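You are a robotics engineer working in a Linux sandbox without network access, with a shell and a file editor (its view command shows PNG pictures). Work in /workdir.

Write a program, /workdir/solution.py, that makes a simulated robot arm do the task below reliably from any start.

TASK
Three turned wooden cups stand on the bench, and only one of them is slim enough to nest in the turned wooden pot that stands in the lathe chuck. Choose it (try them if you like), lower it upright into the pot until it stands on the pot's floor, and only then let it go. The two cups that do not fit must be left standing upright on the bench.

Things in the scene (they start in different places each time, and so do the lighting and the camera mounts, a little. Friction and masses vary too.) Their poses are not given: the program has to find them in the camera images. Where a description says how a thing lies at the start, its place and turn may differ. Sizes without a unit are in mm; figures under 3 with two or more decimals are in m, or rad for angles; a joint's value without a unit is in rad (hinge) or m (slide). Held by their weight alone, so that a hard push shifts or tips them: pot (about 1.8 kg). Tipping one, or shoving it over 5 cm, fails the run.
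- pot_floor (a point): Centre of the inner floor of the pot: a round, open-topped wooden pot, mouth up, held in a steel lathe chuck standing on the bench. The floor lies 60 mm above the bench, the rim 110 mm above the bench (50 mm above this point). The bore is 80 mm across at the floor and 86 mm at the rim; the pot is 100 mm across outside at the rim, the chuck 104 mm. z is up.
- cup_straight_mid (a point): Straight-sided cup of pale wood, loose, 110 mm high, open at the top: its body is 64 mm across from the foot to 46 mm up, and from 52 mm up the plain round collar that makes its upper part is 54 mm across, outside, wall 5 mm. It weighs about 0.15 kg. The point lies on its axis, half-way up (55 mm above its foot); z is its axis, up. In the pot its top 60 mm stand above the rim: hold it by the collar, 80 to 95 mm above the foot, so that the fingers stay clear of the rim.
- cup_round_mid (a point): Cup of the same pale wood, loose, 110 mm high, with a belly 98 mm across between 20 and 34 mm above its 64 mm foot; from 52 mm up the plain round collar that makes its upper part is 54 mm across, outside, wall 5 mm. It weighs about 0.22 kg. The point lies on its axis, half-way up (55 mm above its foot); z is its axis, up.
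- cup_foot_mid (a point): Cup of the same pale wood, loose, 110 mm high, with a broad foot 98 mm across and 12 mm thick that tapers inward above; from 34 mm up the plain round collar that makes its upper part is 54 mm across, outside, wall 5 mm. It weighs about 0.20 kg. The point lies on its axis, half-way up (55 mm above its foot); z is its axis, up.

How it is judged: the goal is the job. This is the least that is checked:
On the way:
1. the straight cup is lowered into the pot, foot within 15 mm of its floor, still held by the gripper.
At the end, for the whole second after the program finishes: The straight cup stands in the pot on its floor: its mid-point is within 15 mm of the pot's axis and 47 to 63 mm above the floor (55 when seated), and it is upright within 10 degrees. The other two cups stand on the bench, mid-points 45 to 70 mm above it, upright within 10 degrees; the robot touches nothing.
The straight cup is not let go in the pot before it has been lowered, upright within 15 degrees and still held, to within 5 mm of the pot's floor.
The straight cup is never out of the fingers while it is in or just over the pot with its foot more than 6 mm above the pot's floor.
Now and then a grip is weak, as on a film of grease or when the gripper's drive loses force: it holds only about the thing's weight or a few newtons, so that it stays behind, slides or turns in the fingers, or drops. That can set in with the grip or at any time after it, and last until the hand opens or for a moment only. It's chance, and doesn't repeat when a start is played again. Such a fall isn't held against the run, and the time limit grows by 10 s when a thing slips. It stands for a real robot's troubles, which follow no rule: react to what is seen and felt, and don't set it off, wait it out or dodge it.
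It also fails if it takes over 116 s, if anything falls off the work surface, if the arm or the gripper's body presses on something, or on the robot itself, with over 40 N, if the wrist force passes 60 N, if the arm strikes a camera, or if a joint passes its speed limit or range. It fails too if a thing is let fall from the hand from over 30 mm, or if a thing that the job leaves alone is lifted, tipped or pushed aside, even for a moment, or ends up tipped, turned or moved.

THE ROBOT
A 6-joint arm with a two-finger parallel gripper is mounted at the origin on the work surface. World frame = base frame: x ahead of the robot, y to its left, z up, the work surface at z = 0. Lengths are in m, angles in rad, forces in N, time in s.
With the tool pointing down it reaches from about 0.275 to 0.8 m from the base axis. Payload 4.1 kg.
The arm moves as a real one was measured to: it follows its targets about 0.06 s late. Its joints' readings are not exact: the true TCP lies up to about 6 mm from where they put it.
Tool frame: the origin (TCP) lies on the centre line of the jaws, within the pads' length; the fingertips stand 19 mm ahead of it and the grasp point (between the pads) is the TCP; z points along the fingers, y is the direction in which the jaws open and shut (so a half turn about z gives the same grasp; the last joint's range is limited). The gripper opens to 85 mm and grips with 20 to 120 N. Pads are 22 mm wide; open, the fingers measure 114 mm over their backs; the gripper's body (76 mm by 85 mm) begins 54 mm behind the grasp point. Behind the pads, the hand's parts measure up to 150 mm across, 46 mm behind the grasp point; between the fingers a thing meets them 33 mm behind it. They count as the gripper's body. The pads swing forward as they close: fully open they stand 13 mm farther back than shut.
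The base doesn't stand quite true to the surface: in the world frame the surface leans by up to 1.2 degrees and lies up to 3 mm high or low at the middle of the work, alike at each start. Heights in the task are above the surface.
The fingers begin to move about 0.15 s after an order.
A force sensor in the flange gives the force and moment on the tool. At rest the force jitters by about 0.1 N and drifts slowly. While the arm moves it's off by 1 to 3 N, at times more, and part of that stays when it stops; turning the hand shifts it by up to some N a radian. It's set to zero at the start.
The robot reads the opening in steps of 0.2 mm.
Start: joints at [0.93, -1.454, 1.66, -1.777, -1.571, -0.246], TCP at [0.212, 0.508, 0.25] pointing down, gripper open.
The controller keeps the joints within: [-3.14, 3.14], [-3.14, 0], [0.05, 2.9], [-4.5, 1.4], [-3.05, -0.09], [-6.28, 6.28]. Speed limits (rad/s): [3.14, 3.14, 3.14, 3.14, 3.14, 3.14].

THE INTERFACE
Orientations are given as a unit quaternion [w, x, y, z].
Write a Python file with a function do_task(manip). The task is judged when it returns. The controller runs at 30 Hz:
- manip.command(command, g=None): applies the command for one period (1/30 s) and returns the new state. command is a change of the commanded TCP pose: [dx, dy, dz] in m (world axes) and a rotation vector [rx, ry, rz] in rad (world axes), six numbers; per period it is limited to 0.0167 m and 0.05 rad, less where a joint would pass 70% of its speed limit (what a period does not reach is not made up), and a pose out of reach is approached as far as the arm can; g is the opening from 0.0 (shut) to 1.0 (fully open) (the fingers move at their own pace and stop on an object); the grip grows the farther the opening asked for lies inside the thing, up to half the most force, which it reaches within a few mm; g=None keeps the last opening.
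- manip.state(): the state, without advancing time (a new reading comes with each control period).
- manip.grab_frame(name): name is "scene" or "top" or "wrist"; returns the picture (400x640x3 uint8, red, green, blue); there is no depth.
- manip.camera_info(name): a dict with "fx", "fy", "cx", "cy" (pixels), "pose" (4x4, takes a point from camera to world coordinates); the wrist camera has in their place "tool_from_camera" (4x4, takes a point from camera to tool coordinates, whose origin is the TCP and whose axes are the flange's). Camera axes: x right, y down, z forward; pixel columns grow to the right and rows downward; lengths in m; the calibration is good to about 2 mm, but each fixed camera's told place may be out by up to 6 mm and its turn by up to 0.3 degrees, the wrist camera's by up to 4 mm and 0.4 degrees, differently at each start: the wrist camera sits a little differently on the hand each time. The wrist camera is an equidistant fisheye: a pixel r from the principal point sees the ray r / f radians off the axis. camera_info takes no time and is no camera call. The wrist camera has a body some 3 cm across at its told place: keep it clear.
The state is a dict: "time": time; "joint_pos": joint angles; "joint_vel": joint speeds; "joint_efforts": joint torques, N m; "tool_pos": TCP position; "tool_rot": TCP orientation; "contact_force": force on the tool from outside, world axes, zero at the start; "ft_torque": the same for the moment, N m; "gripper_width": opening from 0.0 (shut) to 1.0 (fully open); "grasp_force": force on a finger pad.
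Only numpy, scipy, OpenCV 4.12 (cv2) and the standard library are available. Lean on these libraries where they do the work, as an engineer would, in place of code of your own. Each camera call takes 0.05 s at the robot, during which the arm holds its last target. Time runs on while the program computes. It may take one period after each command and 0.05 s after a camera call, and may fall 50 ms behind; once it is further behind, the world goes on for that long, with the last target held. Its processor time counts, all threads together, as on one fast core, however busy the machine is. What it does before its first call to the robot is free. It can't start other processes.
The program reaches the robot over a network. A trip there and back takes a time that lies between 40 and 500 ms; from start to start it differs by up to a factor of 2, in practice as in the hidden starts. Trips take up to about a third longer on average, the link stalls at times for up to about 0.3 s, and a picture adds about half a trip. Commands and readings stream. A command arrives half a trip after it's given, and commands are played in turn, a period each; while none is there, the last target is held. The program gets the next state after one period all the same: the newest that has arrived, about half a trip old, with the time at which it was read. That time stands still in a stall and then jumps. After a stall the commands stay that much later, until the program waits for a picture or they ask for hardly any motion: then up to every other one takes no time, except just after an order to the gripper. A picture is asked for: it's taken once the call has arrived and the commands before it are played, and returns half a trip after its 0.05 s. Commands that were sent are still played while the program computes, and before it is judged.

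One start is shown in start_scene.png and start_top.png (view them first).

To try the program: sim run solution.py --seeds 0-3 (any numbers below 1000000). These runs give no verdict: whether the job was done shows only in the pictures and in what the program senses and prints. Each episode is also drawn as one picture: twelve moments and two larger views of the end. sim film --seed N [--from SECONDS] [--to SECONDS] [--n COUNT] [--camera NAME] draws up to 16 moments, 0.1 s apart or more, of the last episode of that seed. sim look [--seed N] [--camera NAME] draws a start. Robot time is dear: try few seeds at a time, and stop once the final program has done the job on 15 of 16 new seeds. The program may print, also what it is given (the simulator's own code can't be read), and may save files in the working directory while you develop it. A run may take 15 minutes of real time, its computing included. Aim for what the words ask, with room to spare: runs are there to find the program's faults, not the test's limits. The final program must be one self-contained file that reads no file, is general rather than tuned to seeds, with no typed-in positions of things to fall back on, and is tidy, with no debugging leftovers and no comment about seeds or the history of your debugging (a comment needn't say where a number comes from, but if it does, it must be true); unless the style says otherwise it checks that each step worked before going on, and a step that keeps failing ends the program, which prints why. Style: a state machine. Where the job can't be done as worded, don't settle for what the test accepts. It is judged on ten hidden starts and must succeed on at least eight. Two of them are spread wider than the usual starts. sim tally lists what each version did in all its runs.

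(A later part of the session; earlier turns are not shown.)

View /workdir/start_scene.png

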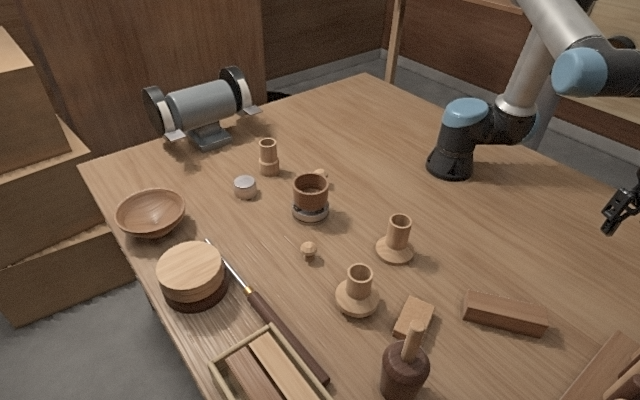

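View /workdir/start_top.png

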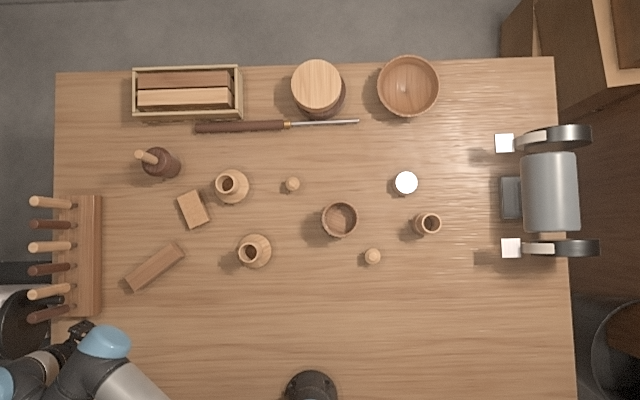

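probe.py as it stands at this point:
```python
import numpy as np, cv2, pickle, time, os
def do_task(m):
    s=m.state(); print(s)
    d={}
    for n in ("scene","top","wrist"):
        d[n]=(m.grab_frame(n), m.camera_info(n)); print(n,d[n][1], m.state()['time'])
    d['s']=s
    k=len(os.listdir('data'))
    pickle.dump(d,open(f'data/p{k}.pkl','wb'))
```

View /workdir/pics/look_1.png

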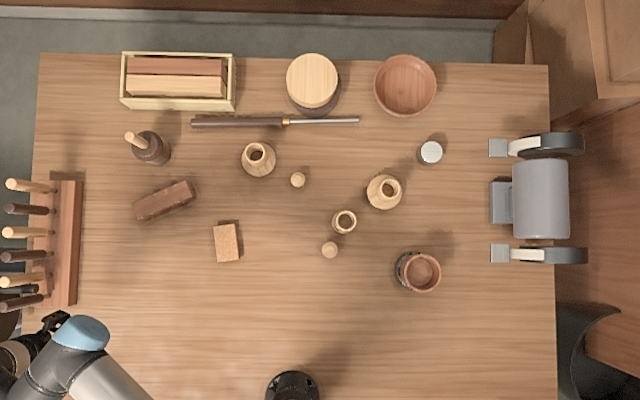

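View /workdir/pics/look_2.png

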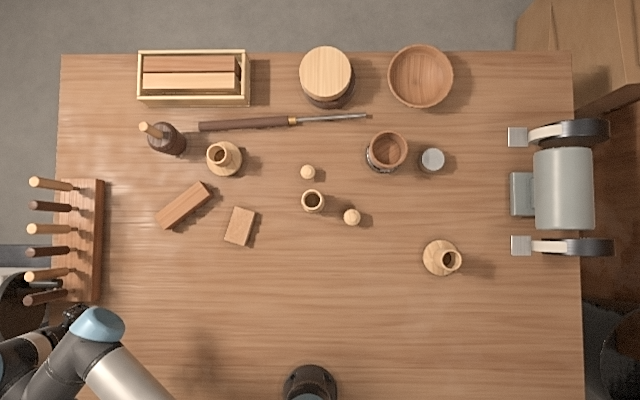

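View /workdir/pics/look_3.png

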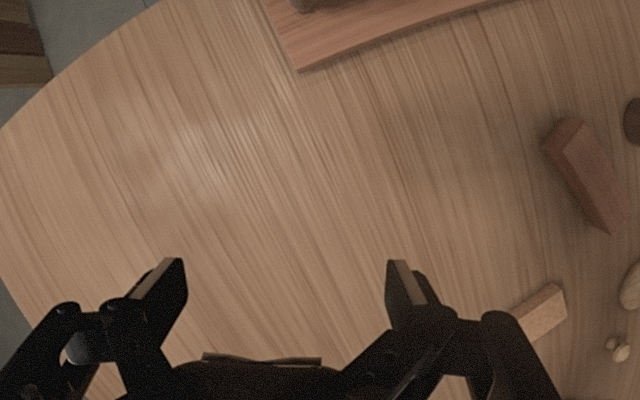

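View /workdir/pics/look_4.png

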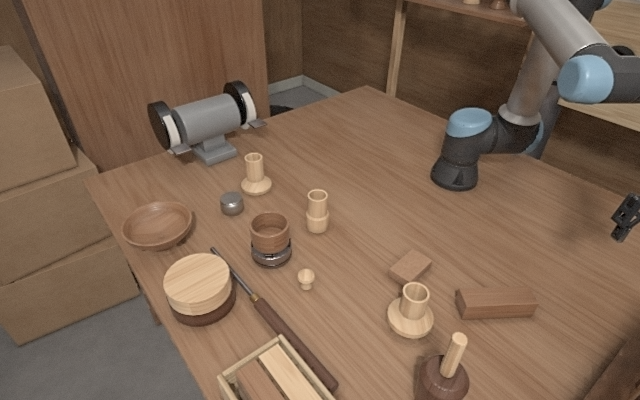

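```bash
cd /workdir; cat > probe.py <<'E'
import numpy as np, cv2, pickle, time, os
def do_task(m):
    d={}
    for n in ("scene","top"):
        d[n]=(m.grab_frame(n), m.camera_info(n))
    k=int(d['top'][1]['pose'][0,3]*1e7)
    print(k, m.state()['time'])
    pickle.dump(d,open(f'data/q{k}.pkl','wb'))
E
time sim run probe.py --seeds 2-17 | grep -v peaks | paste - - -; 
cat > mont.py <<'E'
import pickle,glob,cv2,numpy as np
fs=sorted(glob.glob('data/[pq]*.pkl'))
ds=[pickle.load(open(f,'rb')) for f in fs]
for n,(a,b,c,d) in (('top',(100,340,120,520)),('scene',(100,380,140,540))):
    im=[x[n][0][a:b,c:d,::-1] for x in ds[2:]]
    cv2.imwrite(f'm_{n}.png',np.vstack([np.hstack(im[i:i+4]) for i in range(0,16,4)]))
d=ds[0]
cv2.imwrite('z.png',np.vstack([cv2.resize(d['scene'][0][120:330,220:450,::-1],None,fx=4,fy=4,interpolation=cv2.INTER_CUBIC),cv2.resize(d['top'][0][150:290,210:440,::-1],None,fx=4,fy=4,interpolation=cv2.INTER_CUBIC)]))
E
python3 mont.py
```

View /workdir/m_top.png

View /workdir/m_scene.png

View /workdir/z.png

```text
seed 2: ran (2.2 s)	  printed:	    4521598 0.7667
seed 3: ran (2.19 s)	  printed:	    4812056 0.75
seed 4: ran (2.51 s)	  printed:	    4711269 1.025
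seed 5: ran (2.42 s)	  printed:	    4583098 0.9417
seed 6: ran (2.12 s)	  printed:	    4499778 0.6917
seed 7: ran (2.14 s)	  printed:	    4392346 0.725
seed 8: ran (2.27 s)	  printed:	    4544544 0.825
seed 9: ran (2.0 s)	  printed:	    4691466 0.6
seed 10: ran (2.14 s)	  printed:	    4507729 0.725
seed 11: ran (2.22 s)	  printed:	    4658342 0.775
seed 12: ran (2.16 s)	  printed:	    4626726 0.7333
seed 13: ran (2.34 s)	  printed:	    4785399 0.8917
seed 14: ran (2.33 s)	  printed:	    4835946 0.8833
seed 15: ran (2.03 s)	  printed:	    4841383 0.6333
seed 16: ran (2.21 s)	  printed:	    4412209 0.775
seed 17: ran (2.02 s)	  printed:	    4587179 0.6
16 run		

real	0m40.747s
user	0m0.071s
sys	0m0.043s
```

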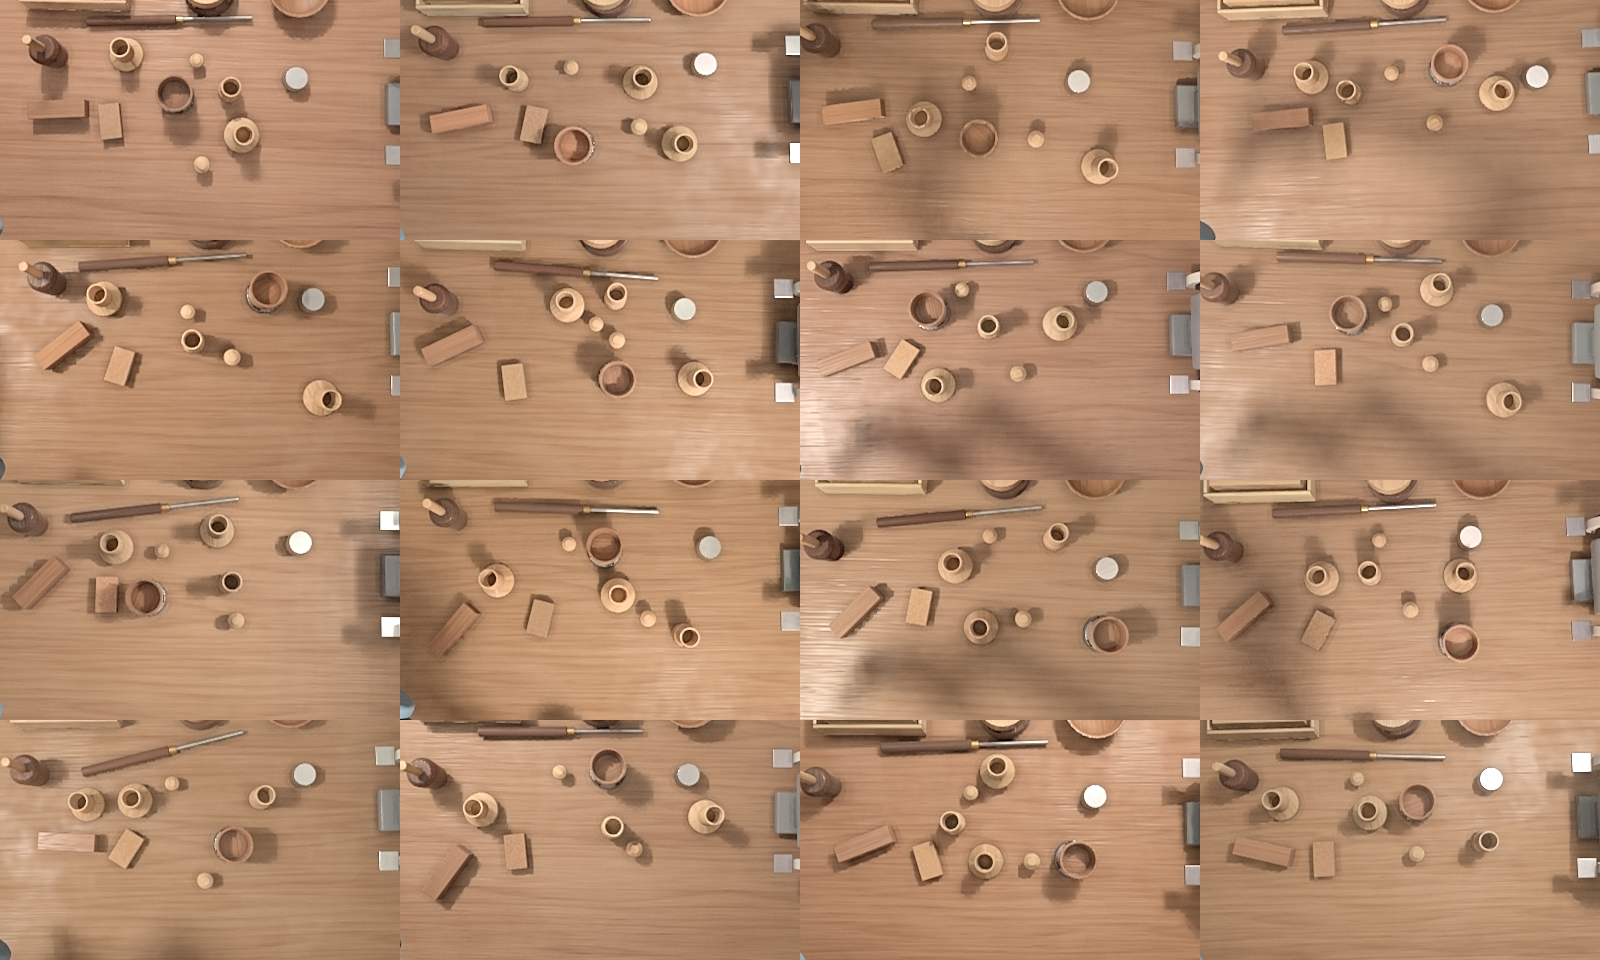

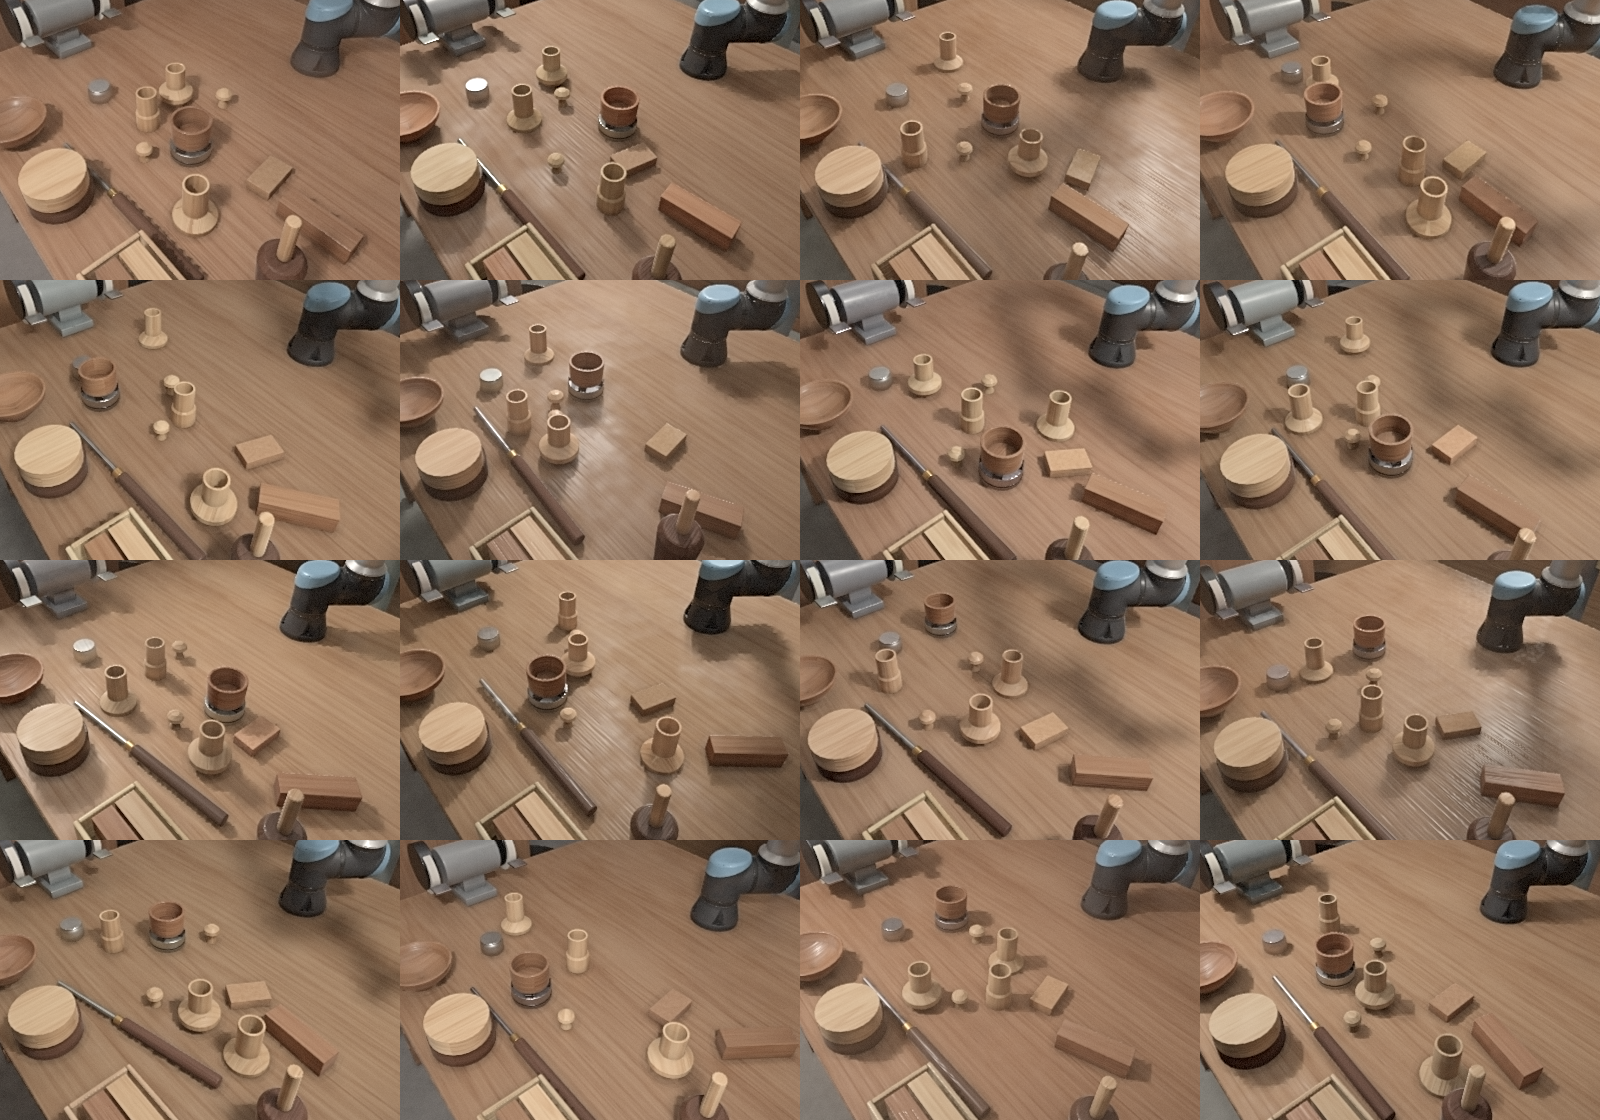

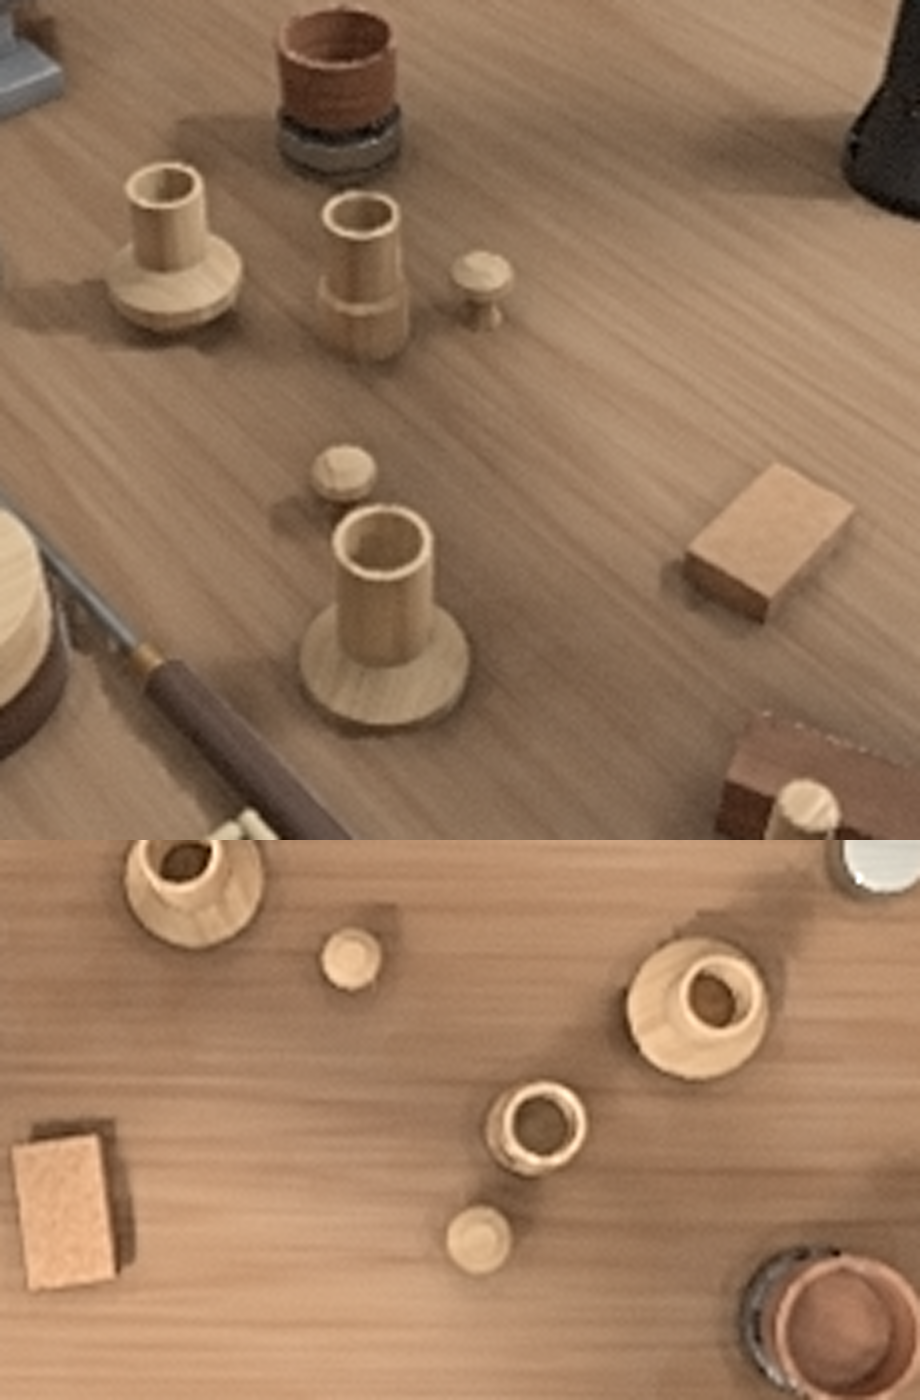

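```bash
cd /workdir; cat > vis.py <<'E'
import cv2, numpy as np
class View:
    def __init__(s, image, info, pose=None):
        s.fisheye = pose is not None
        s.pose = pose if s.fisheye else np.asarray(info["pose"])
        s.f = np.array([info["fx"], info["fy"]]); s.c = np.array([info["cx"], info["cy"]])
        s.image = image
        s.log = np.log(image.astype(np.float32) + 12.0)
    def project(s, pts):
        p = (pts - s.pose[:3, 3]) @ s.pose[:3, :3]
        if s.fisheye:
            r = np.hypot(p[..., 0], p[..., 1]) + 1e-9
            k = np.arctan2(r, p[..., 2]) / r
        else:
            k = 1 / np.maximum(p[..., 2], 1e-3)
        return p[..., :2] * k[..., None] * s.f + s.c
    def sample(s, pts):
        uv = s.project(pts).astype(np.float32)
        return cv2.remap(s.log, uv, None, cv2.INTER_LINEAR, borderMode=cv2.BORDER_REPLICATE)
CELL=0.002
def plane(x0,x1,y0,y1,z,cell=CELL):
    x,y=np.meshgrid(np.arange(x0,x1,cell),np.arange(y0,y1,cell),indexing='ij')
    return np.dstack([x,y,np.full_like(x,z)])
def field(view,grid,soft=0.03):
    g=cv2.GaussianBlur(view.sample(grid)[...,1],(0,0),0.7)
    gx=cv2.Sobel(g,cv2.CV_32F,0,1)/8; gy=cv2.Sobel(g,cv2.CV_32F,1,0)/8
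    n=np.sqrt(gx*gx+gy*gy+soft**2)
    return gx/n,gy/n
def kern(r,cell=CELL):
    n=int(r/cell)+3
    x,y=np.mgrid[-n:n+1,-n:n+1].astype(np.float32)
    d=np.hypot(x,y)+1e-6
    w=np.exp(-.5*((d-r/cell)/.6)**2); w/=w.sum()
    return w,x/d,y/d
def rising(f,r):
    w,x,y=kern(r)
    return cv2.filter2D(f[0],-1,w*x)+cv2.filter2D(f[1],-1,w*y)
def edge(f,r):
    w,x,y=kern(r)
    return cv2.filter2D(f[0]**2-f[1]**2,-1,w*(x*x-y*y))+cv2.filter2D(2*f[0]*f[1],-1,w*2*x*y)
def peaks(s,grid,n,gap=0.04):
    s=s.copy();out=[]
    for _ in range(n):
        i,j=np.unravel_index(s.argmax(),s.shape)
        out.append((grid[i,j,:2],s[i,j])); cv2.circle(s,(int(j),int(i)),int(gap/CELL),-9,-1)
    return out
E
cat > t1.py <<'E'
from vis import *
import pickle,glob,time
np.set_printoptions(precision=3,suppress=True)
for fn in sorted(glob.glob('data/[pq]*.pkl')):
    d=pickle.load(open(fn,'rb')); t=time.time()
    V=[View(*d[n]) for n in('top','scene')]
    G=plane(.2,.85,-.5,.5,.11)
    F=[field(v,G) for v in V]
    K=cv2.getStructuringElement(cv2.MORPH_ELLIPSE,(15,15))
    cup=[(rising(f,.0215)-rising(f,.028))/2 for f in F]
    pot=[(rising(f,.043)+edge(f,.043)+edge(f,.0505))/2 for f in F]
    pc=peaks(cup[0]+cv2.dilate(cup[1],K),G,5); pp=peaks(pot[0]+cv2.dilate(pot[1],K),G,3)
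    sk=[]
    for p,s in pc[:3]:
        r=[]
        for v in V[:1]:
          for z in (.012,.034):
            g=plane(p[0]-.064,p[0]+.065,p[1]-.064,p[1]+.065,z)
            r.append(edge(field(v,g),.049)[30:35,30:35].max())
        sk.append(max(r))
    print(fn[5:],'cup',np.array([s for p,s in pc]),'pot',np.array([s for p,s in pp]),pp[0][0],'skirt',np.array(sk),pc[np.argmin(sk)][0],round(time.time()-t,2))
E
python3 t1.py
```

```text
p0.pkl cup [1.828 1.804 1.675 0.698 0.676] pot [2.139 0.853 0.831] [ 0.354 -0.328] skirt [0.883 0.107 0.921] [ 0.486 -0.128] 0.45
p1.pkl cup [1.702 1.546 1.423 0.771 0.606] pot [2.008 0.941 0.753] [ 0.584 -0.208] skirt [0.875 0.274 0.891] [ 0.558 -0.392] 0.42
q4392346.pkl cup [1.811 1.746 1.592 0.627 0.614] pot [2.205 1.314 0.706] [0.558 0.034] skirt [0.757 0.113 0.896] [ 0.578 -0.116] 0.43
q4412209.pkl cup [1.765 1.106 1.09  0.687 0.63 ] pot [2.283 0.764 0.721] [0.424 0.034] skirt [0.23  0.783 0.299] [0.608 0.202] 0.45
q4499778.pkl cup [1.833 1.761 1.662 0.897 0.656] pot [2.199 0.976 0.791] [ 0.45  -0.008] skirt [0.186 0.795 0.846] [ 0.704 -0.05 ] 0.47
q4507729.pkl cup [1.835 1.822 1.714 0.815 0.623] pot [2.357 1.005 0.836] [ 0.632 -0.162] skirt [0.271 0.791 0.911] [0.57  0.118] 0.42
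q4521598.pkl cup [1.733 1.719 1.43  0.799 0.68 ] pot [1.898 0.973 0.657] [ 0.664 -0.206] skirt [0.852 0.093 0.78 ] [ 0.53  -0.006] 0.43
q4544544.pkl cup [1.82  1.76  1.716 0.708 0.646] pot [2.37  1.036 0.811] [ 0.432 -0.1  ] skirt [0.239 0.841 0.924] [ 0.666 -0.094] 0.42
q4583098.pkl cup [1.83  1.692 1.673 0.634 0.574] pot [2.084 1.103 0.862] [0.616 0.136] skirt [0.072 0.806 0.862] [ 0.572 -0.03 ] 0.41
q4587179.pkl cup [1.763 1.684 1.612 0.716 0.589] pot [2.355 0.837 0.79 ] [0.598 0.094] skirt [0.84  0.072 0.869] [ 0.548 -0.056] 0.42
q4626726.pkl cup [1.75  1.718 1.712 0.633 0.594] pot [2.156 1.128 0.791] [0.48  0.104] skirt [0.667 0.705 0.096] [ 0.522 -0.122] 0.43
q4658342.pkl cup [1.741 1.708 1.571 0.722 0.662] pot [2.128 1.164 0.766] [ 0.604 -0.05 ] skirt [0.8   0.218 0.889] [ 0.36  -0.274] 0.45
q4691466.pkl cup [1.718 1.684 1.668 0.636 0.544] pot [2.112 1.052 0.684] [ 0.412 -0.326] skirt [0.826 0.236 0.755] [ 0.682 -0.192] 0.42
q4711269.pkl cup [1.802 1.711 1.688 0.844 0.592] pot [2.266 0.934 0.908] [ 0.38  -0.218] skirt [0.121 0.815 0.732] [0.578 0.022] 0.44
q4785399.pkl cup [1.769 1.749 1.744 0.736 0.644] pot [2.031 1.146 0.687] [ 0.462 -0.128] skirt [0.842 0.683 0.238] [ 0.596 -0.214] 0.45
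q4812056.pkl cup [1.808 1.737 1.564 0.789 0.652] pot [2.063 1.097 0.72 ] [ 0.666 -0.076] skirt [0.094 0.839 0.851] [ 0.502 -0.094] 0.44
q4835946.pkl cup [1.708 1.706 1.663 0.729 0.592] pot [1.978 0.847 0.78 ] [ 0.452 -0.238] skirt [0.862 0.147 0.767] [0.55 0.1 ] 0.45
q4841383.pkl cup [1.761 1.754 1.699 0.635 0.627] pot [2.095 0.837 0.801] [ 0.6   -0.102] skirt [0.231 0.641 0.74 ] [ 0.488 -0.288] 0.45
```

```bash
cd /workdir; cat vis.py > probe2.py; cat >> probe2.py <<'E'
import pickle
from scipy.spatial.transform import Rotation as Rot
def down(yaw): return Rot.from_euler('z',yaw)*Rot.from_euler('x',np.pi)
def do_task(m):
    log=[];pics=[]
    V=[View(m.grab_frame(n),m.camera_info(n)) for n in('top','scene')]
    G=plane(.2,.85,-.5,.5,.11)
    F=[field(v,G) for v in V]
    K=cv2.getStructuringElement(cv2.MORPH_ELLIPSE,(15,15))
    cup=[(rising(f,.0215)-rising(f,.028))/2 for f in F]
    pot=[(rising(f,.043)+edge(f,.043)+edge(f,.0505))/2 for f in F]
    pc=peaks(cup[0]+cv2.dilate(cup[1],K),G,3); pot=peaks(pot[0]+cv2.dilate(pot[1],K),G,3)[0][0]
    sk=[max(edge(field(V[0],plane(p[0]-.064,p[0]+.065,p[1]-.064,p[1]+.065,z)),.049)[30:35,30:35].max() for z in(.012,.034)) for p,s in pc]
    cup=pc[np.argmin(sk)][0]; print(cup,pot)
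    s=m.state(); T=[s['tool_pos'].copy(),Rot.from_quat(np.roll(s['tool_rot'],-1))]
    def cmd(c,g=None):
        s=m.command(c,g); log.append((T[0].copy(),s)); return s
    def wait(n,g=None):
        for _ in range(n): cmd(np.zeros(6),g)
    def move(p,R=None,v=.3,w=25):
        R=T[1] if R is None else R
        d=np.r_[p-T[0],(R*T[1].inv()).as_rotvec()]
        n=int(max(np.linalg.norm(d[:3])/v,np.linalg.norm(d[3:])/1.4,.3)*1.57*30)
        u=np.diff((1-np.cos(np.linspace(0,np.pi,n+1)))/2)
        for k in u: T[0]=T[0]+d[:3]*k; cmd(d*k)
        T[1]=R; wait(w)
    def pic(tag):
        im=m.grab_frame('wrist'); s=m.state(); pics.append((tag,im,s)); print(tag,s['time'],(s['tool_pos']-T[0])*1e3,s['contact_force'],s['gripper_width']*85,s['grasp_force'])
    move(np.r_[pot,.21],down(0)); pic('pot')
    move(np.r_[cup,.21],down(np.pi/2)); pic('cup90')
    move(np.r_[cup,.21],down(-np.pi/2)); pic('cup-90')
    move(np.r_[cup,.21],down(0)); pic('cup')
    move(np.r_[cup,.15]); pic('cuplow')
    move(np.r_[cup,.088],v=.15); pic('open')
    for w in (58,54,52,50,48,44,30):
        wait(25,w/85); s=m.state(); print(w,s['gripper_width']*85,s['grasp_force'],s['contact_force'])
    pic('grip')
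    move(np.r_[cup,.10]); pic('lift')
    move(np.r_[cup,.091]);
    for i in range(8):
        move(T[0]-[0,0,.0007],w=12); s=m.state(); print(T[0][2],s['tool_pos'][2],s['contact_force'])
        if s['contact_force'][2]>20: break
    move(np.r_[cup,.225]); pic('high')
    move(np.r_[pot,.225]); pic('overpot')
    move(np.r_[pot,.16],v=.05); pic('in')
    pickle.dump(dict(pics=pics,log=log,info=m.camera_info('wrist'),cup=cup,pot=pot),open('data/w0.pkl','wb'))
E
sed -i '1a np.set_printoptions(precision=3,suppress=True)' probe2.py; time sim run probe2.py --seeds 3
python3 - <<'E'
import pickle,cv2,numpy as np
d=pickle.load(open('/workdir/data/w0.pkl','rb'))
P=[p[1][...,::-1] for p in d['pics'] if p[0] not in('cup-90','lift')]
cv2.imwrite('/workdir/z.png',np.vstack([np.hstack(P[i:i+3]) for i in (0,3,6)]))
E
```

View /workdir/z.png

```text
seed 3: ran (44.12 s, 0.13 s of it while the program computed)
  peaks (forces smoothed over 0.04 s; joint_speed as a share of its limit): {'wrist_N': 25.35, 'joint_speed': 0.49}
  printed:
    [ 0.502 -0.094] [ 0.666 -0.076]
    pot 6.0583 [-0.005  0.014 -0.023] [ 0.331 -1.393 -0.387] 85.01194379391102 0.0
    cup90 9.1083 [-0.009 -0.007 -0.026] [-0.452  0.242 -0.635] 85.01194379391102 0.0
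    cup-90 13.9 [-0.014 -0.011 -0.014] [-1.391 -2.109 -0.5  ] 85.01194379391102 0.0
    cup 16.9417 [ 0.008 -0.005  0.011] [ 0.318 -1.416 -0.224] 85.01194379391102 0.0
    cuplow 18.7083 [-0.022 -0.014 -0.007] [ 0.439 -1.345 -0.157] 85.01194379391102 0.0
    open 20.6417 [-0.001 -0.001 -0.01 ] [ 0.419 -1.233  0.145] 85.01194379391102 0.0
    58 58.080679156908666 0.18984115762577858 [ 0.242 -0.948  0.573]
    54 54.024765807962524 3.283287085359916 [ 0.026 -1.115  1.573]
    52 52.889110070257615 48.57609400525689 [-0.887 -0.602  6.368]
    50 52.72687353629976 61.15854285657406 [-0.768 -0.532  7.235]
    48 52.72687353629976 61.16412403061986 [-0.949 -0.578  7.213]
    44 52.72687353629976 61.166412960737944 [-0.954 -0.468  7.283]
    30 52.72687353629976 61.16834733635187 [-1.035 -0.463  7.3  ]
    grip 26.9333 [ 0.254 -0.057  0.427] [-0.867 -0.581  7.142] 52.72687353629976 61.16902677342296
    lift 28.7167 [-0.086  0.04  -0.134] [ 0.325 -1.898 -2.509] 52.72687353629976 62.900512386113405
    0.09029999999999999 0.0901692509571357 [ 0.502 -1.394 -1.639]
    0.08959999999999999 0.08945804130725467 [ 0.241 -1.393 -1.849]
    0.08889999999999998 0.08875945636399314 [ 0.218 -1.564 -1.883]
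    0.08819999999999997 0.08849147870125837 [-1.541 -0.783  5.674]
    0.08749999999999997 0.08833604354464841 [-3.264 -0.261 15.101]
    0.08679999999999996 0.08824723675059801 [-5.177  0.343 24.367]
    high 37.2167 [-0.063  0.029 -0.154] [ 0.235 -1.293 -1.955] 52.72687353629976 62.99946242943406
    overpot 39.3333 [-0.075  0.018 -0.226] [ 0.11  -1.54  -1.978] 52.72687353629976 62.97377580776811
    in 42.6833 [-0.093  0.034 -0.201] [ 0.148 -1.323 -1.608] 52.72687353629976 62.97486696392298
seed 3 drawn, picture: /workdir/pics/film_19_3.png
1 run

real	1m42.608s
user	0m0.070s
sys	0m0.021s
```

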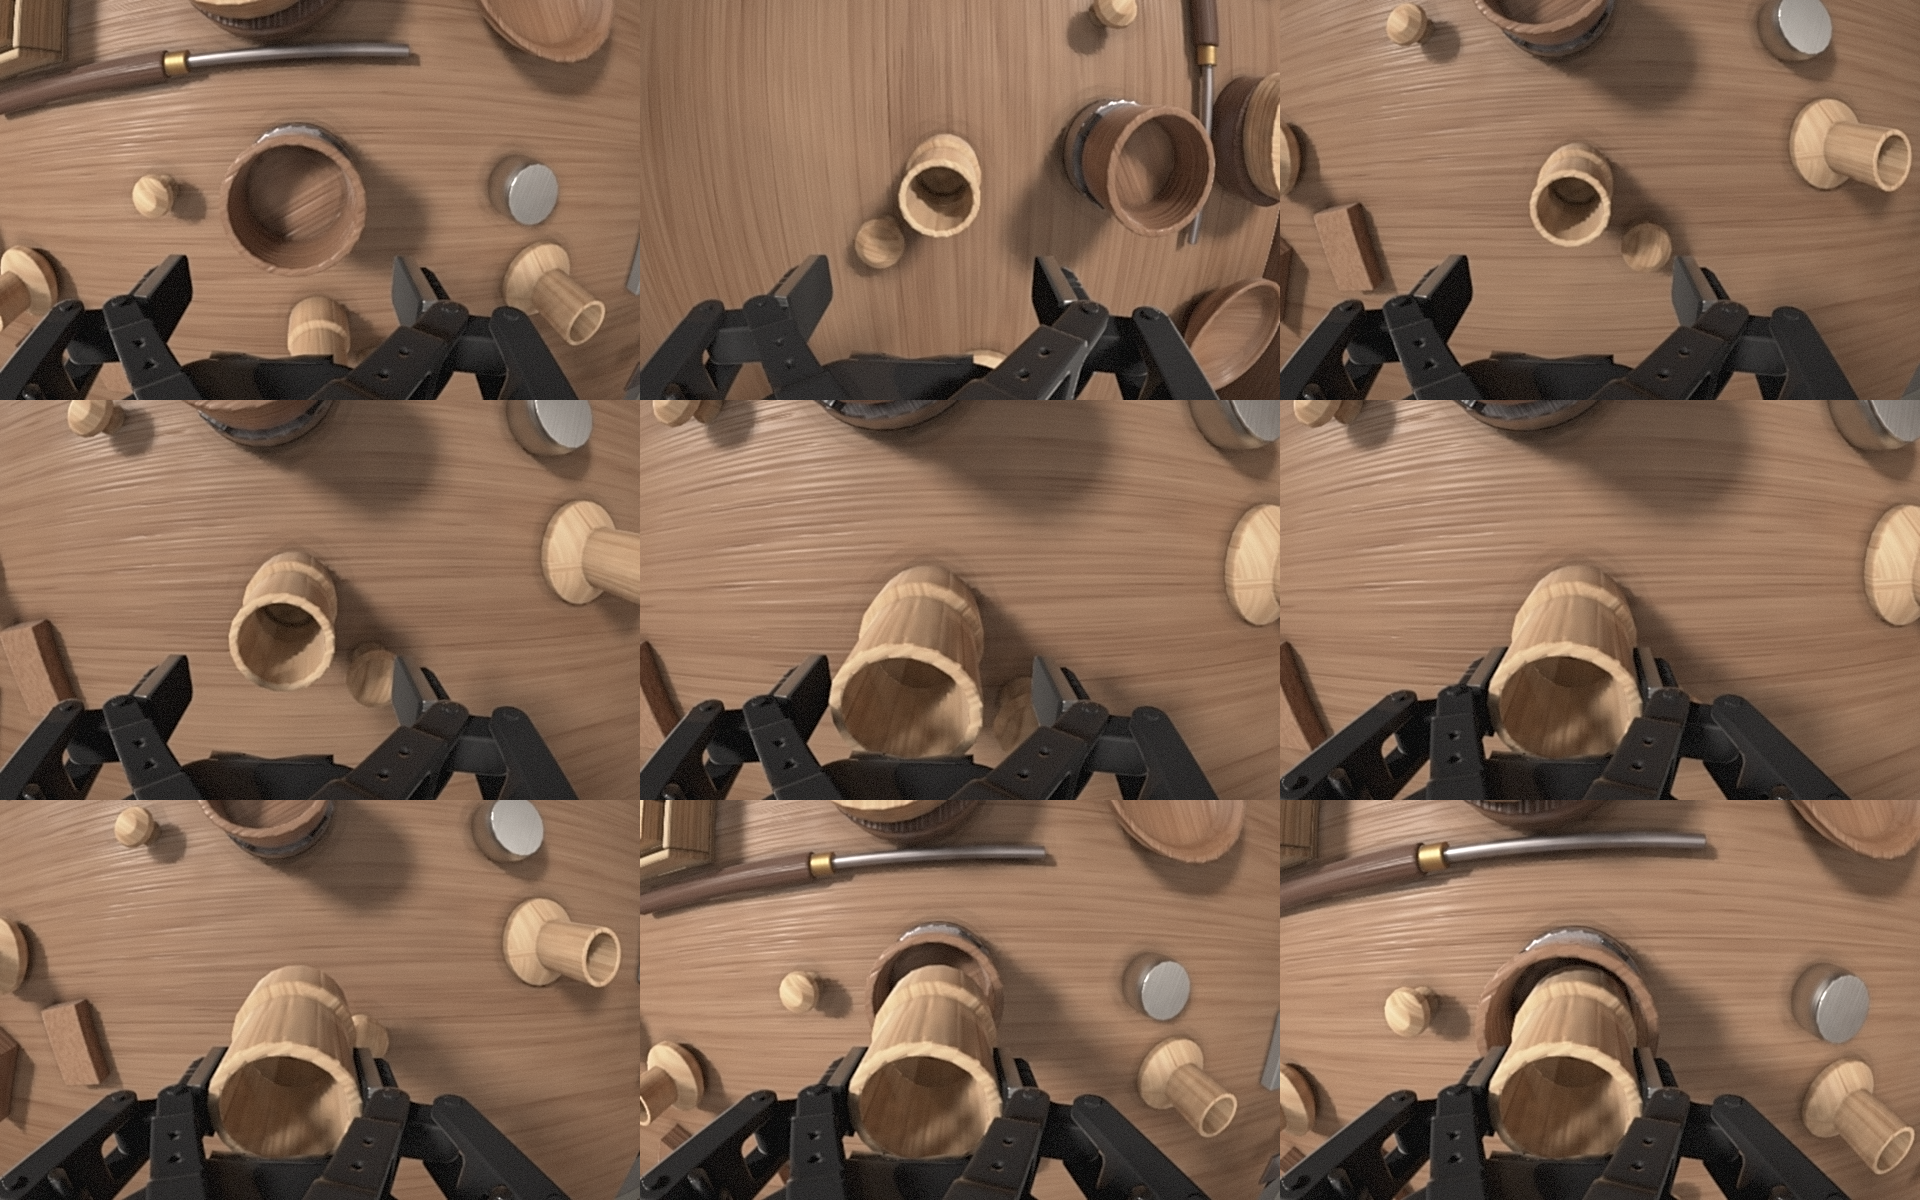

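```bash
cd /workdir; cat > part_vision.py <<'E'
"""Nest the straight wooden cup in the pot that stands in the lathe chuck.

The fixed cameras find the pot and the cups, the wrist camera measures them
closely and watches the cup in the hand, and the force sensor finds the pot's
floor. The job is run by the state machine in class Job.
"""
from collections import namedtuple

import cv2
import numpy as np
from scipy.optimize import least_squares
from scipy.spatial.transform import Rotation

UP = np.array([0.0, 0.0, 1.0])

# A turned thing, measured down from its mouth: the radius of the bore there, the outer
# profile and the circular edges that show, both as (depth, radius) pairs.
Shape = namedtuple("Shape", "bore profile circles")
CUP = Shape(0.022, ((0.0, 0.027), (0.058, 0.027), (0.064, 0.032), (0.110, 0.032)),
            ((0.0, 0.022), (0.0, 0.027), (0.058, 0.027), (0.064, 0.032), (0.110, 0.032)))
POT = Shape(0.043, ((0.0, 0.050),), ((0.0, 0.043), (0.0, 0.050)))
HEIGHT = 0.110                   # of every cup, and of the pot's rim
POT_DEPTH = 0.050
WIDE_RADIUS = 0.049              # belly or foot of the cups that do not fit
WIDE_DEPTHS = (0.076, 0.098)     # where those show, below the mouth

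# Where a thing is: the centre of its mouth, its axis from foot to mouth, and the share
# of its outline that the picture bears out.
Fit = namedtuple("Fit", "mouth axis support")


def unit(v):
    return v / (np.linalg.norm(v, axis=-1, keepdims=True) + 1e-12)


def across(axis, hint=(1.0, 0.013, 0.0)):
    """Two unit vectors square to the axis and to each other, the first toward the hint."""
    u = unit(hint - np.dot(hint, axis) * axis)
    return u, np.cross(axis, u)


# ---------------------------------------------------------------- vision

class View:
    """A picture with its camera model; `tool` is the TCP pose for the wrist camera."""

    def __init__(self, image, info, tool=None):
        self.tool = tool
        self.pose = np.asarray(info["pose"]) if tool is None else tool @ info["tool_from_camera"]
        self.eye = self.pose[:3, 3]
        self.focal = np.array([info["fx"], info["fy"]])
        self.centre = np.array([info["cx"], info["cy"]])
        self.log = cv2.GaussianBlur(np.log(image.astype(np.float32) + 12.0), (0, 0), 0.6)

    def project(self, points):
        p = (points - self.eye) @ self.pose[:3, :3]
        if self.tool is None:
            scale = 1.0 / np.maximum(p[..., 2], 1e-3)
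        else:
            r = np.hypot(p[..., 0], p[..., 1]) + 1e-9
            scale = np.arctan2(r, p[..., 2]) / r
        return p[..., :2] * scale[..., None] * self.focal + self.centre

    def read(self, pixels):
        """Log colour at an (n, m, 2) array of pixels."""
        return cv2.remap(self.log, pixels.astype(np.float32), None, cv2.INTER_LINEAR,
                         borderMode=cv2.BORDER_REPLICATE)


class Patch:
    """A picture rectified onto a level plane, for finding circles of known size."""

    def __init__(self, view, centre, half, cell):
        self.cell = cell
        nx, ny = np.round(np.broadcast_to(half, 2) / cell).astype(int)
        x, y = np.mgrid[-nx:nx + 1, -ny:ny + 1] * cell
        self.points = centre + np.dstack([x, y, np.zeros_like(x)])
        self.colour = view.read(view.project(self.points))
        grey = cv2.GaussianBlur(self.colour[..., 1], (0, 0), 0.5)
        gx = cv2.Sobel(grey, cv2.CV_32F, 0, 1) / 8
        gy = cv2.Sobel(grey, cv2.CV_32F, 1, 0) / 8
        norm = np.sqrt(gx * gx + gy * gy + 0.03 ** 2)
        self.gx, self.gy = gx / norm, gy / norm

    def _circle(self, radius):
        n = int(radius / self.cell) + 3
        x, y = np.mgrid[-n:n + 1, -n:n + 1].astype(np.float32)
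        d = np.hypot(x, y) + 1e-6
        weight = np.exp(-0.5 * ((d - radius / self.cell) / 0.6) ** 2)
        return weight / weight.sum(), x / d, y / d

    def rising(self, radius):
        """For every centre: how far the circle is an edge that is brighter outside."""
        w, x, y = self._circle(radius)
        return cv2.filter2D(self.gx, -1, w * x) + cv2.filter2D(self.gy, -1, w * y)

    def edge(self, radius):
        """For every centre: how far the circle is an edge of either sign."""
        w, x, y = self._circle(radius)
        return (cv2.filter2D(self.gx ** 2 - self.gy ** 2, -1, w * (x * x - y * y))
                + cv2.filter2D(2 * self.gx * self.gy, -1, w * 2 * x * y))

    def rim(self, shape):
        """For every centre: how well the shape's rim, a light ring, matches (up to 1)."""
        inner, outer = shape.bore - self.cell / 4, shape.profile[0][1] + self.cell / 2
        return (self.rising(inner) + self.edge(inner) - self.rising(outer) + self.edge(outer)) / 4

    def peaks(self, score, count, gap=0.04):
        """The best (score, point) pairs that lie at least `gap` apart."""
        score, found = score.copy(), []
        for _ in range(count):
            i, j = np.unravel_index(score.argmax(), score.shape)
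            found.append((float(score[i, j]), self.points[i, j]))
            cv2.circle(score, (int(j), int(i)), int(gap / self.cell), -9.0, -1)
        return found


def outline(shape, mouth, axis, eye):
    """Points and tangents of the shape's edges that are in sight from the eye."""
    u, v = across(axis, eye - mouth)
    points, tangents = [], []
    for depth, radius in shape.circles:
        angle = np.linspace(0, 2 * np.pi, 60, endpoint=False)[:, None]
        points.append(mouth - depth * axis + radius * (np.cos(angle) * u + np.sin(angle) * v))
        tangents.append(np.cos(angle) * v - np.sin(angle) * u)
    off_axis = np.dot(eye - mouth, u)
    for (top, radius), (bottom, lower_radius) in zip(shape.profile, shape.profile[1:]):
        if radius == lower_radius and off_axis > radius:
            c = radius / off_axis
            for s in (np.sqrt(1 - c * c), -np.sqrt(1 - c * c)):
                depth = np.linspace(top, bottom, 14)[1:-1, None]
                points.append(mouth - depth * axis + radius * (c * u + s * v))
                tangents.append(np.tile(axis, (len(depth), 1)))
    points, tangents = np.vstack(points), np.vstack(tangents)
    steps = np.geomspace(0.001, 0.12, 20)[:, None, None]
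    rays = points - mouth + steps * unit(eye - points)
    depth = -rays @ axis
    radial = np.linalg.norm(rays + depth[..., None] * axis, axis=-1)
    solid = np.interp(depth, *np.transpose(shape.profile), left=0.0, right=0.0)
    seen = ~(radial < solid - 0.0001).any(axis=0)
    return points[seen], tangents[seen]


def edge_profiles(view, points, tangents, reach):
    """Edge strength on short lines across the outline: pixels, normals, offsets, strength."""
    pixels = view.project(points)
    normals = unit(view.project(points + 1e-4 * tangents) - pixels)[:, ::-1] * (1, -1)
    offsets = np.arange(-reach - 0.5, reach + 0.75, 0.5)
    colour = view.read(pixels[:, None] + offsets[:, None] * normals[:, None])
    strength = np.linalg.norm(colour[:, 2:] - colour[:, :-2], axis=-1)
    return pixels, normals, offsets[1:-1], strength


def outline_score(view, shape, mouth, axis):
    """Mean saturated edge strength along the outline, for ranking rough poses."""
    strength = edge_profiles(view, *outline(shape, mouth, axis, view.eye), 1.0)[3].max(axis=1)
    return float(np.mean(strength / (strength + 0.08)))


def refine(views, shape, mouth, axis, tilt_slack, reaches=(4.0, 2.5, 2.0)):
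    """Fit the outline to the pictures' edges; the axis may turn by about `tilt_slack`."""
    for reach in reaches:
        matches, support = [], []
        for view in views:
            points, tangents = outline(shape, mouth, axis, view.eye)
            pixels, normals, offsets, strength = edge_profiles(view, points, tangents, reach)
            best = strength.argmax(axis=1)
            rows, k = np.arange(len(best)), np.clip(best, 1, len(offsets) - 2)
            before, peak, after = (strength[rows, k + d] for d in (-1, 0, 1))
            shift = offsets[k] + 0.25 * (after - before) / np.maximum(2 * peak - before - after, 1e-4)
            good = (best == k) & (peak > 0.04)
            support.append(np.mean(good & (np.abs(shift) < 1.3)))
            matches.append((view, points[good] - mouth, (pixels + shift[:, None] * normals)[good],
                            normals[good], np.sqrt(np.minimum(peak[good] / 0.2, 1.0))))
        u, v = across(axis)

        def turn(x):
            return Rotation.from_rotvec(tilt_slack * (x[3] * u + x[4] * v)).as_matrix()

        def residuals(x):
            rot = turn(x)
            gaps = [w * np.sum((view.project(mouth + 0.01 * x[:3] + p @ rot.T) - q) * n, axis=1)
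                    for view, p, q, n, w in matches]
            return np.concatenate(gaps + [x])

        x = least_squares(residuals, np.zeros(5), loss="soft_l1", f_scale=0.5, max_nfev=8).x
        mouth, axis = mouth + 0.01 * x[:3], turn(x) @ axis
    return Fit(mouth, axis, float(np.mean(support)))


def find_rim(view, shape, guess, reach, rises):
    """Best (score, centre) of a level rim within `reach` of the guess, at the given rises."""
    best = (-1.0, guess)
    for rise in rises:
        centre = guess + rise * UP
        patch = Patch(view, centre, reach + shape.profile[0][1] + 0.005, 0.001)
        near = np.linalg.norm(patch.points - centre, axis=-1) <= reach
        best = max(best, patch.peaks(np.where(near, patch.rim(shape), -1.0), 1)[0],
                   key=lambda found: found[0])
    return best


def wide_score(view, mouth, cell):
    """Evidence (up to 1) for a wide belly or foot under a cup's mouth."""
    scores = []
    for depth in WIDE_DEPTHS:
        patch = Patch(view, mouth - depth * UP, WIDE_RADIUS + 0.015, cell)
        near = np.linalg.norm(patch.points - mouth + depth * UP, axis=-1) <= 0.006
        scores.append(patch.edge(WIDE_RADIUS)[near].max())
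    return float(max(scores))
E
cat > t2.py <<'E'
from part_vision import *
import pickle,time
np.set_printoptions(precision=2,suppress=True)
d=pickle.load(open('data/w0.pkl','rb'));out=[]
for tag,im,s in d['pics']:
    T=np.eye(4);T[:3,:3]=Rotation.from_quat(s['tool_rot'],scalar_first=True).as_matrix();T[:3,3]=s['tool_pos']
    v=View(im,d['info'],T);t=time.time()
    if tag=='pot': sh=POT;sc,g=find_rim(v,sh,np.r_[d['pot'],.11],.03,np.arange(-.016,.017,.008));sl=.01
    elif tag.startswith('cup') : sh=CUP;sc,g=find_rim(v,sh,np.r_[d['cup'],.11],.03,np.arange(-.016,.017,.008));sl=.01
    else: sh=CUP;sc,g=find_rim(v,sh,T[:3,3]+[0,0,.022],.016,np.arange(-.036,.013,.004));sl=.1
    t1=time.time();f=refine([v],sh,g,UP,sl)
    print(tag,round(sc,2),g*1e3,f.mouth*1e3,(f.mouth-T[:3,3])*1e3,np.degrees(f.axis[:2]),round(f.support,2),round(t1-t,2),round(time.time()-t1,2),round(wide_score(v,f.mouth,.001),2),round(outline_score(v,sh,f.mouth,f.axis),2))
    o=cv2.resize(im[...,::-1],None,fx=2,fy=2,interpolation=cv2.INTER_CUBIC)
    for p in v.project(outline(sh,f.mouth,f.axis,v.eye)[0]): cv2.circle(o,(int(p[0]*2+1),int(p[1]*2+1)),1,(0,255,0),-1)
    out.append(o[220:760,380:800])
cv2.imwrite('z.png',np.vstack([np.hstack([out[i] for i in r]) for r in ((0,1,3,4),(5,6,9,10))]))
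print(d['cup'],d['pot'])
E
python3 t2.py
```

View /workdir/z.png

```text
pot 0.51 [664. -69. 110.] [665.1  -70.22 113.01] [ -0.9    5.77 -96.96] [1.05 0.17] 0.82 0.25 0.05 0.39 0.66
cup90 0.84 [502. -89. 110.] [501.78 -87.71 112.91] [ -0.21   6.29 -97.06] [ 0.43 -0.46] 0.87 0.1 0.03 0.21 0.71
cup-90 0.91 [502. -86. 110.] [501.79 -86.34 111.8 ] [ -0.19   7.67 -98.18] [ 0.47 -0.38] 0.9 0.09 0.04 0.21 0.74
cup 0.87 [500. -87. 110.] [501.35 -87.34 112.99] [ -0.66   6.66 -97.02] [ 0.23 -0.62] 0.83 0.09 0.03 0.2 0.72
cuplow 0.74 [500. -87. 110.] [501.79 -87.73 113.55] [ -0.19   6.28 -36.44] [ 0.34 -0.63] 0.87 0.11 0.04 0.02 0.71
open 0.53 [499.   -86.   105.99] [500.69 -87.04 110.04] [-1.3   6.96 22.05] [-0.16 -0.34] 0.57 0.22 0.04 0.02 0.66
grip 0.6 [500.25 -93.06 106.43] [501.44 -93.67 109.99] [-0.82  0.39 21.56] [-0.2 -0.1] 0.57 0.26 0.04 0.01 0.66
lift 0.61 [499.91 -92.96 117.87] [501.11 -93.52 121.24] [-0.8   0.44 21.37] [-0.15 -0.05] 0.59 0.25 0.05 -0.01 0.66
high 0.62 [499.94 -92.97 242.85] [501.   -93.46 245.8 ] [-0.94  0.51 20.95] [-0.08 -0.14] 0.6 0.27 0.05 0.0 0.65
overpot 0.61 [663.92 -74.98 242.77] [665.24 -75.61 246.45] [-0.69  0.37 21.68] [-0.1  -0.31] 0.59 0.27 0.05 0.23 0.69
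in 0.6 [663.91 -74.97 177.8 ] [665.62 -75.83 182.55] [-0.29  0.13 22.75] [ 0.01 -0.26] 0.61 0.27 0.05 0.37 0.73
[ 0.5  -0.09] [ 0.67 -0.08]
```

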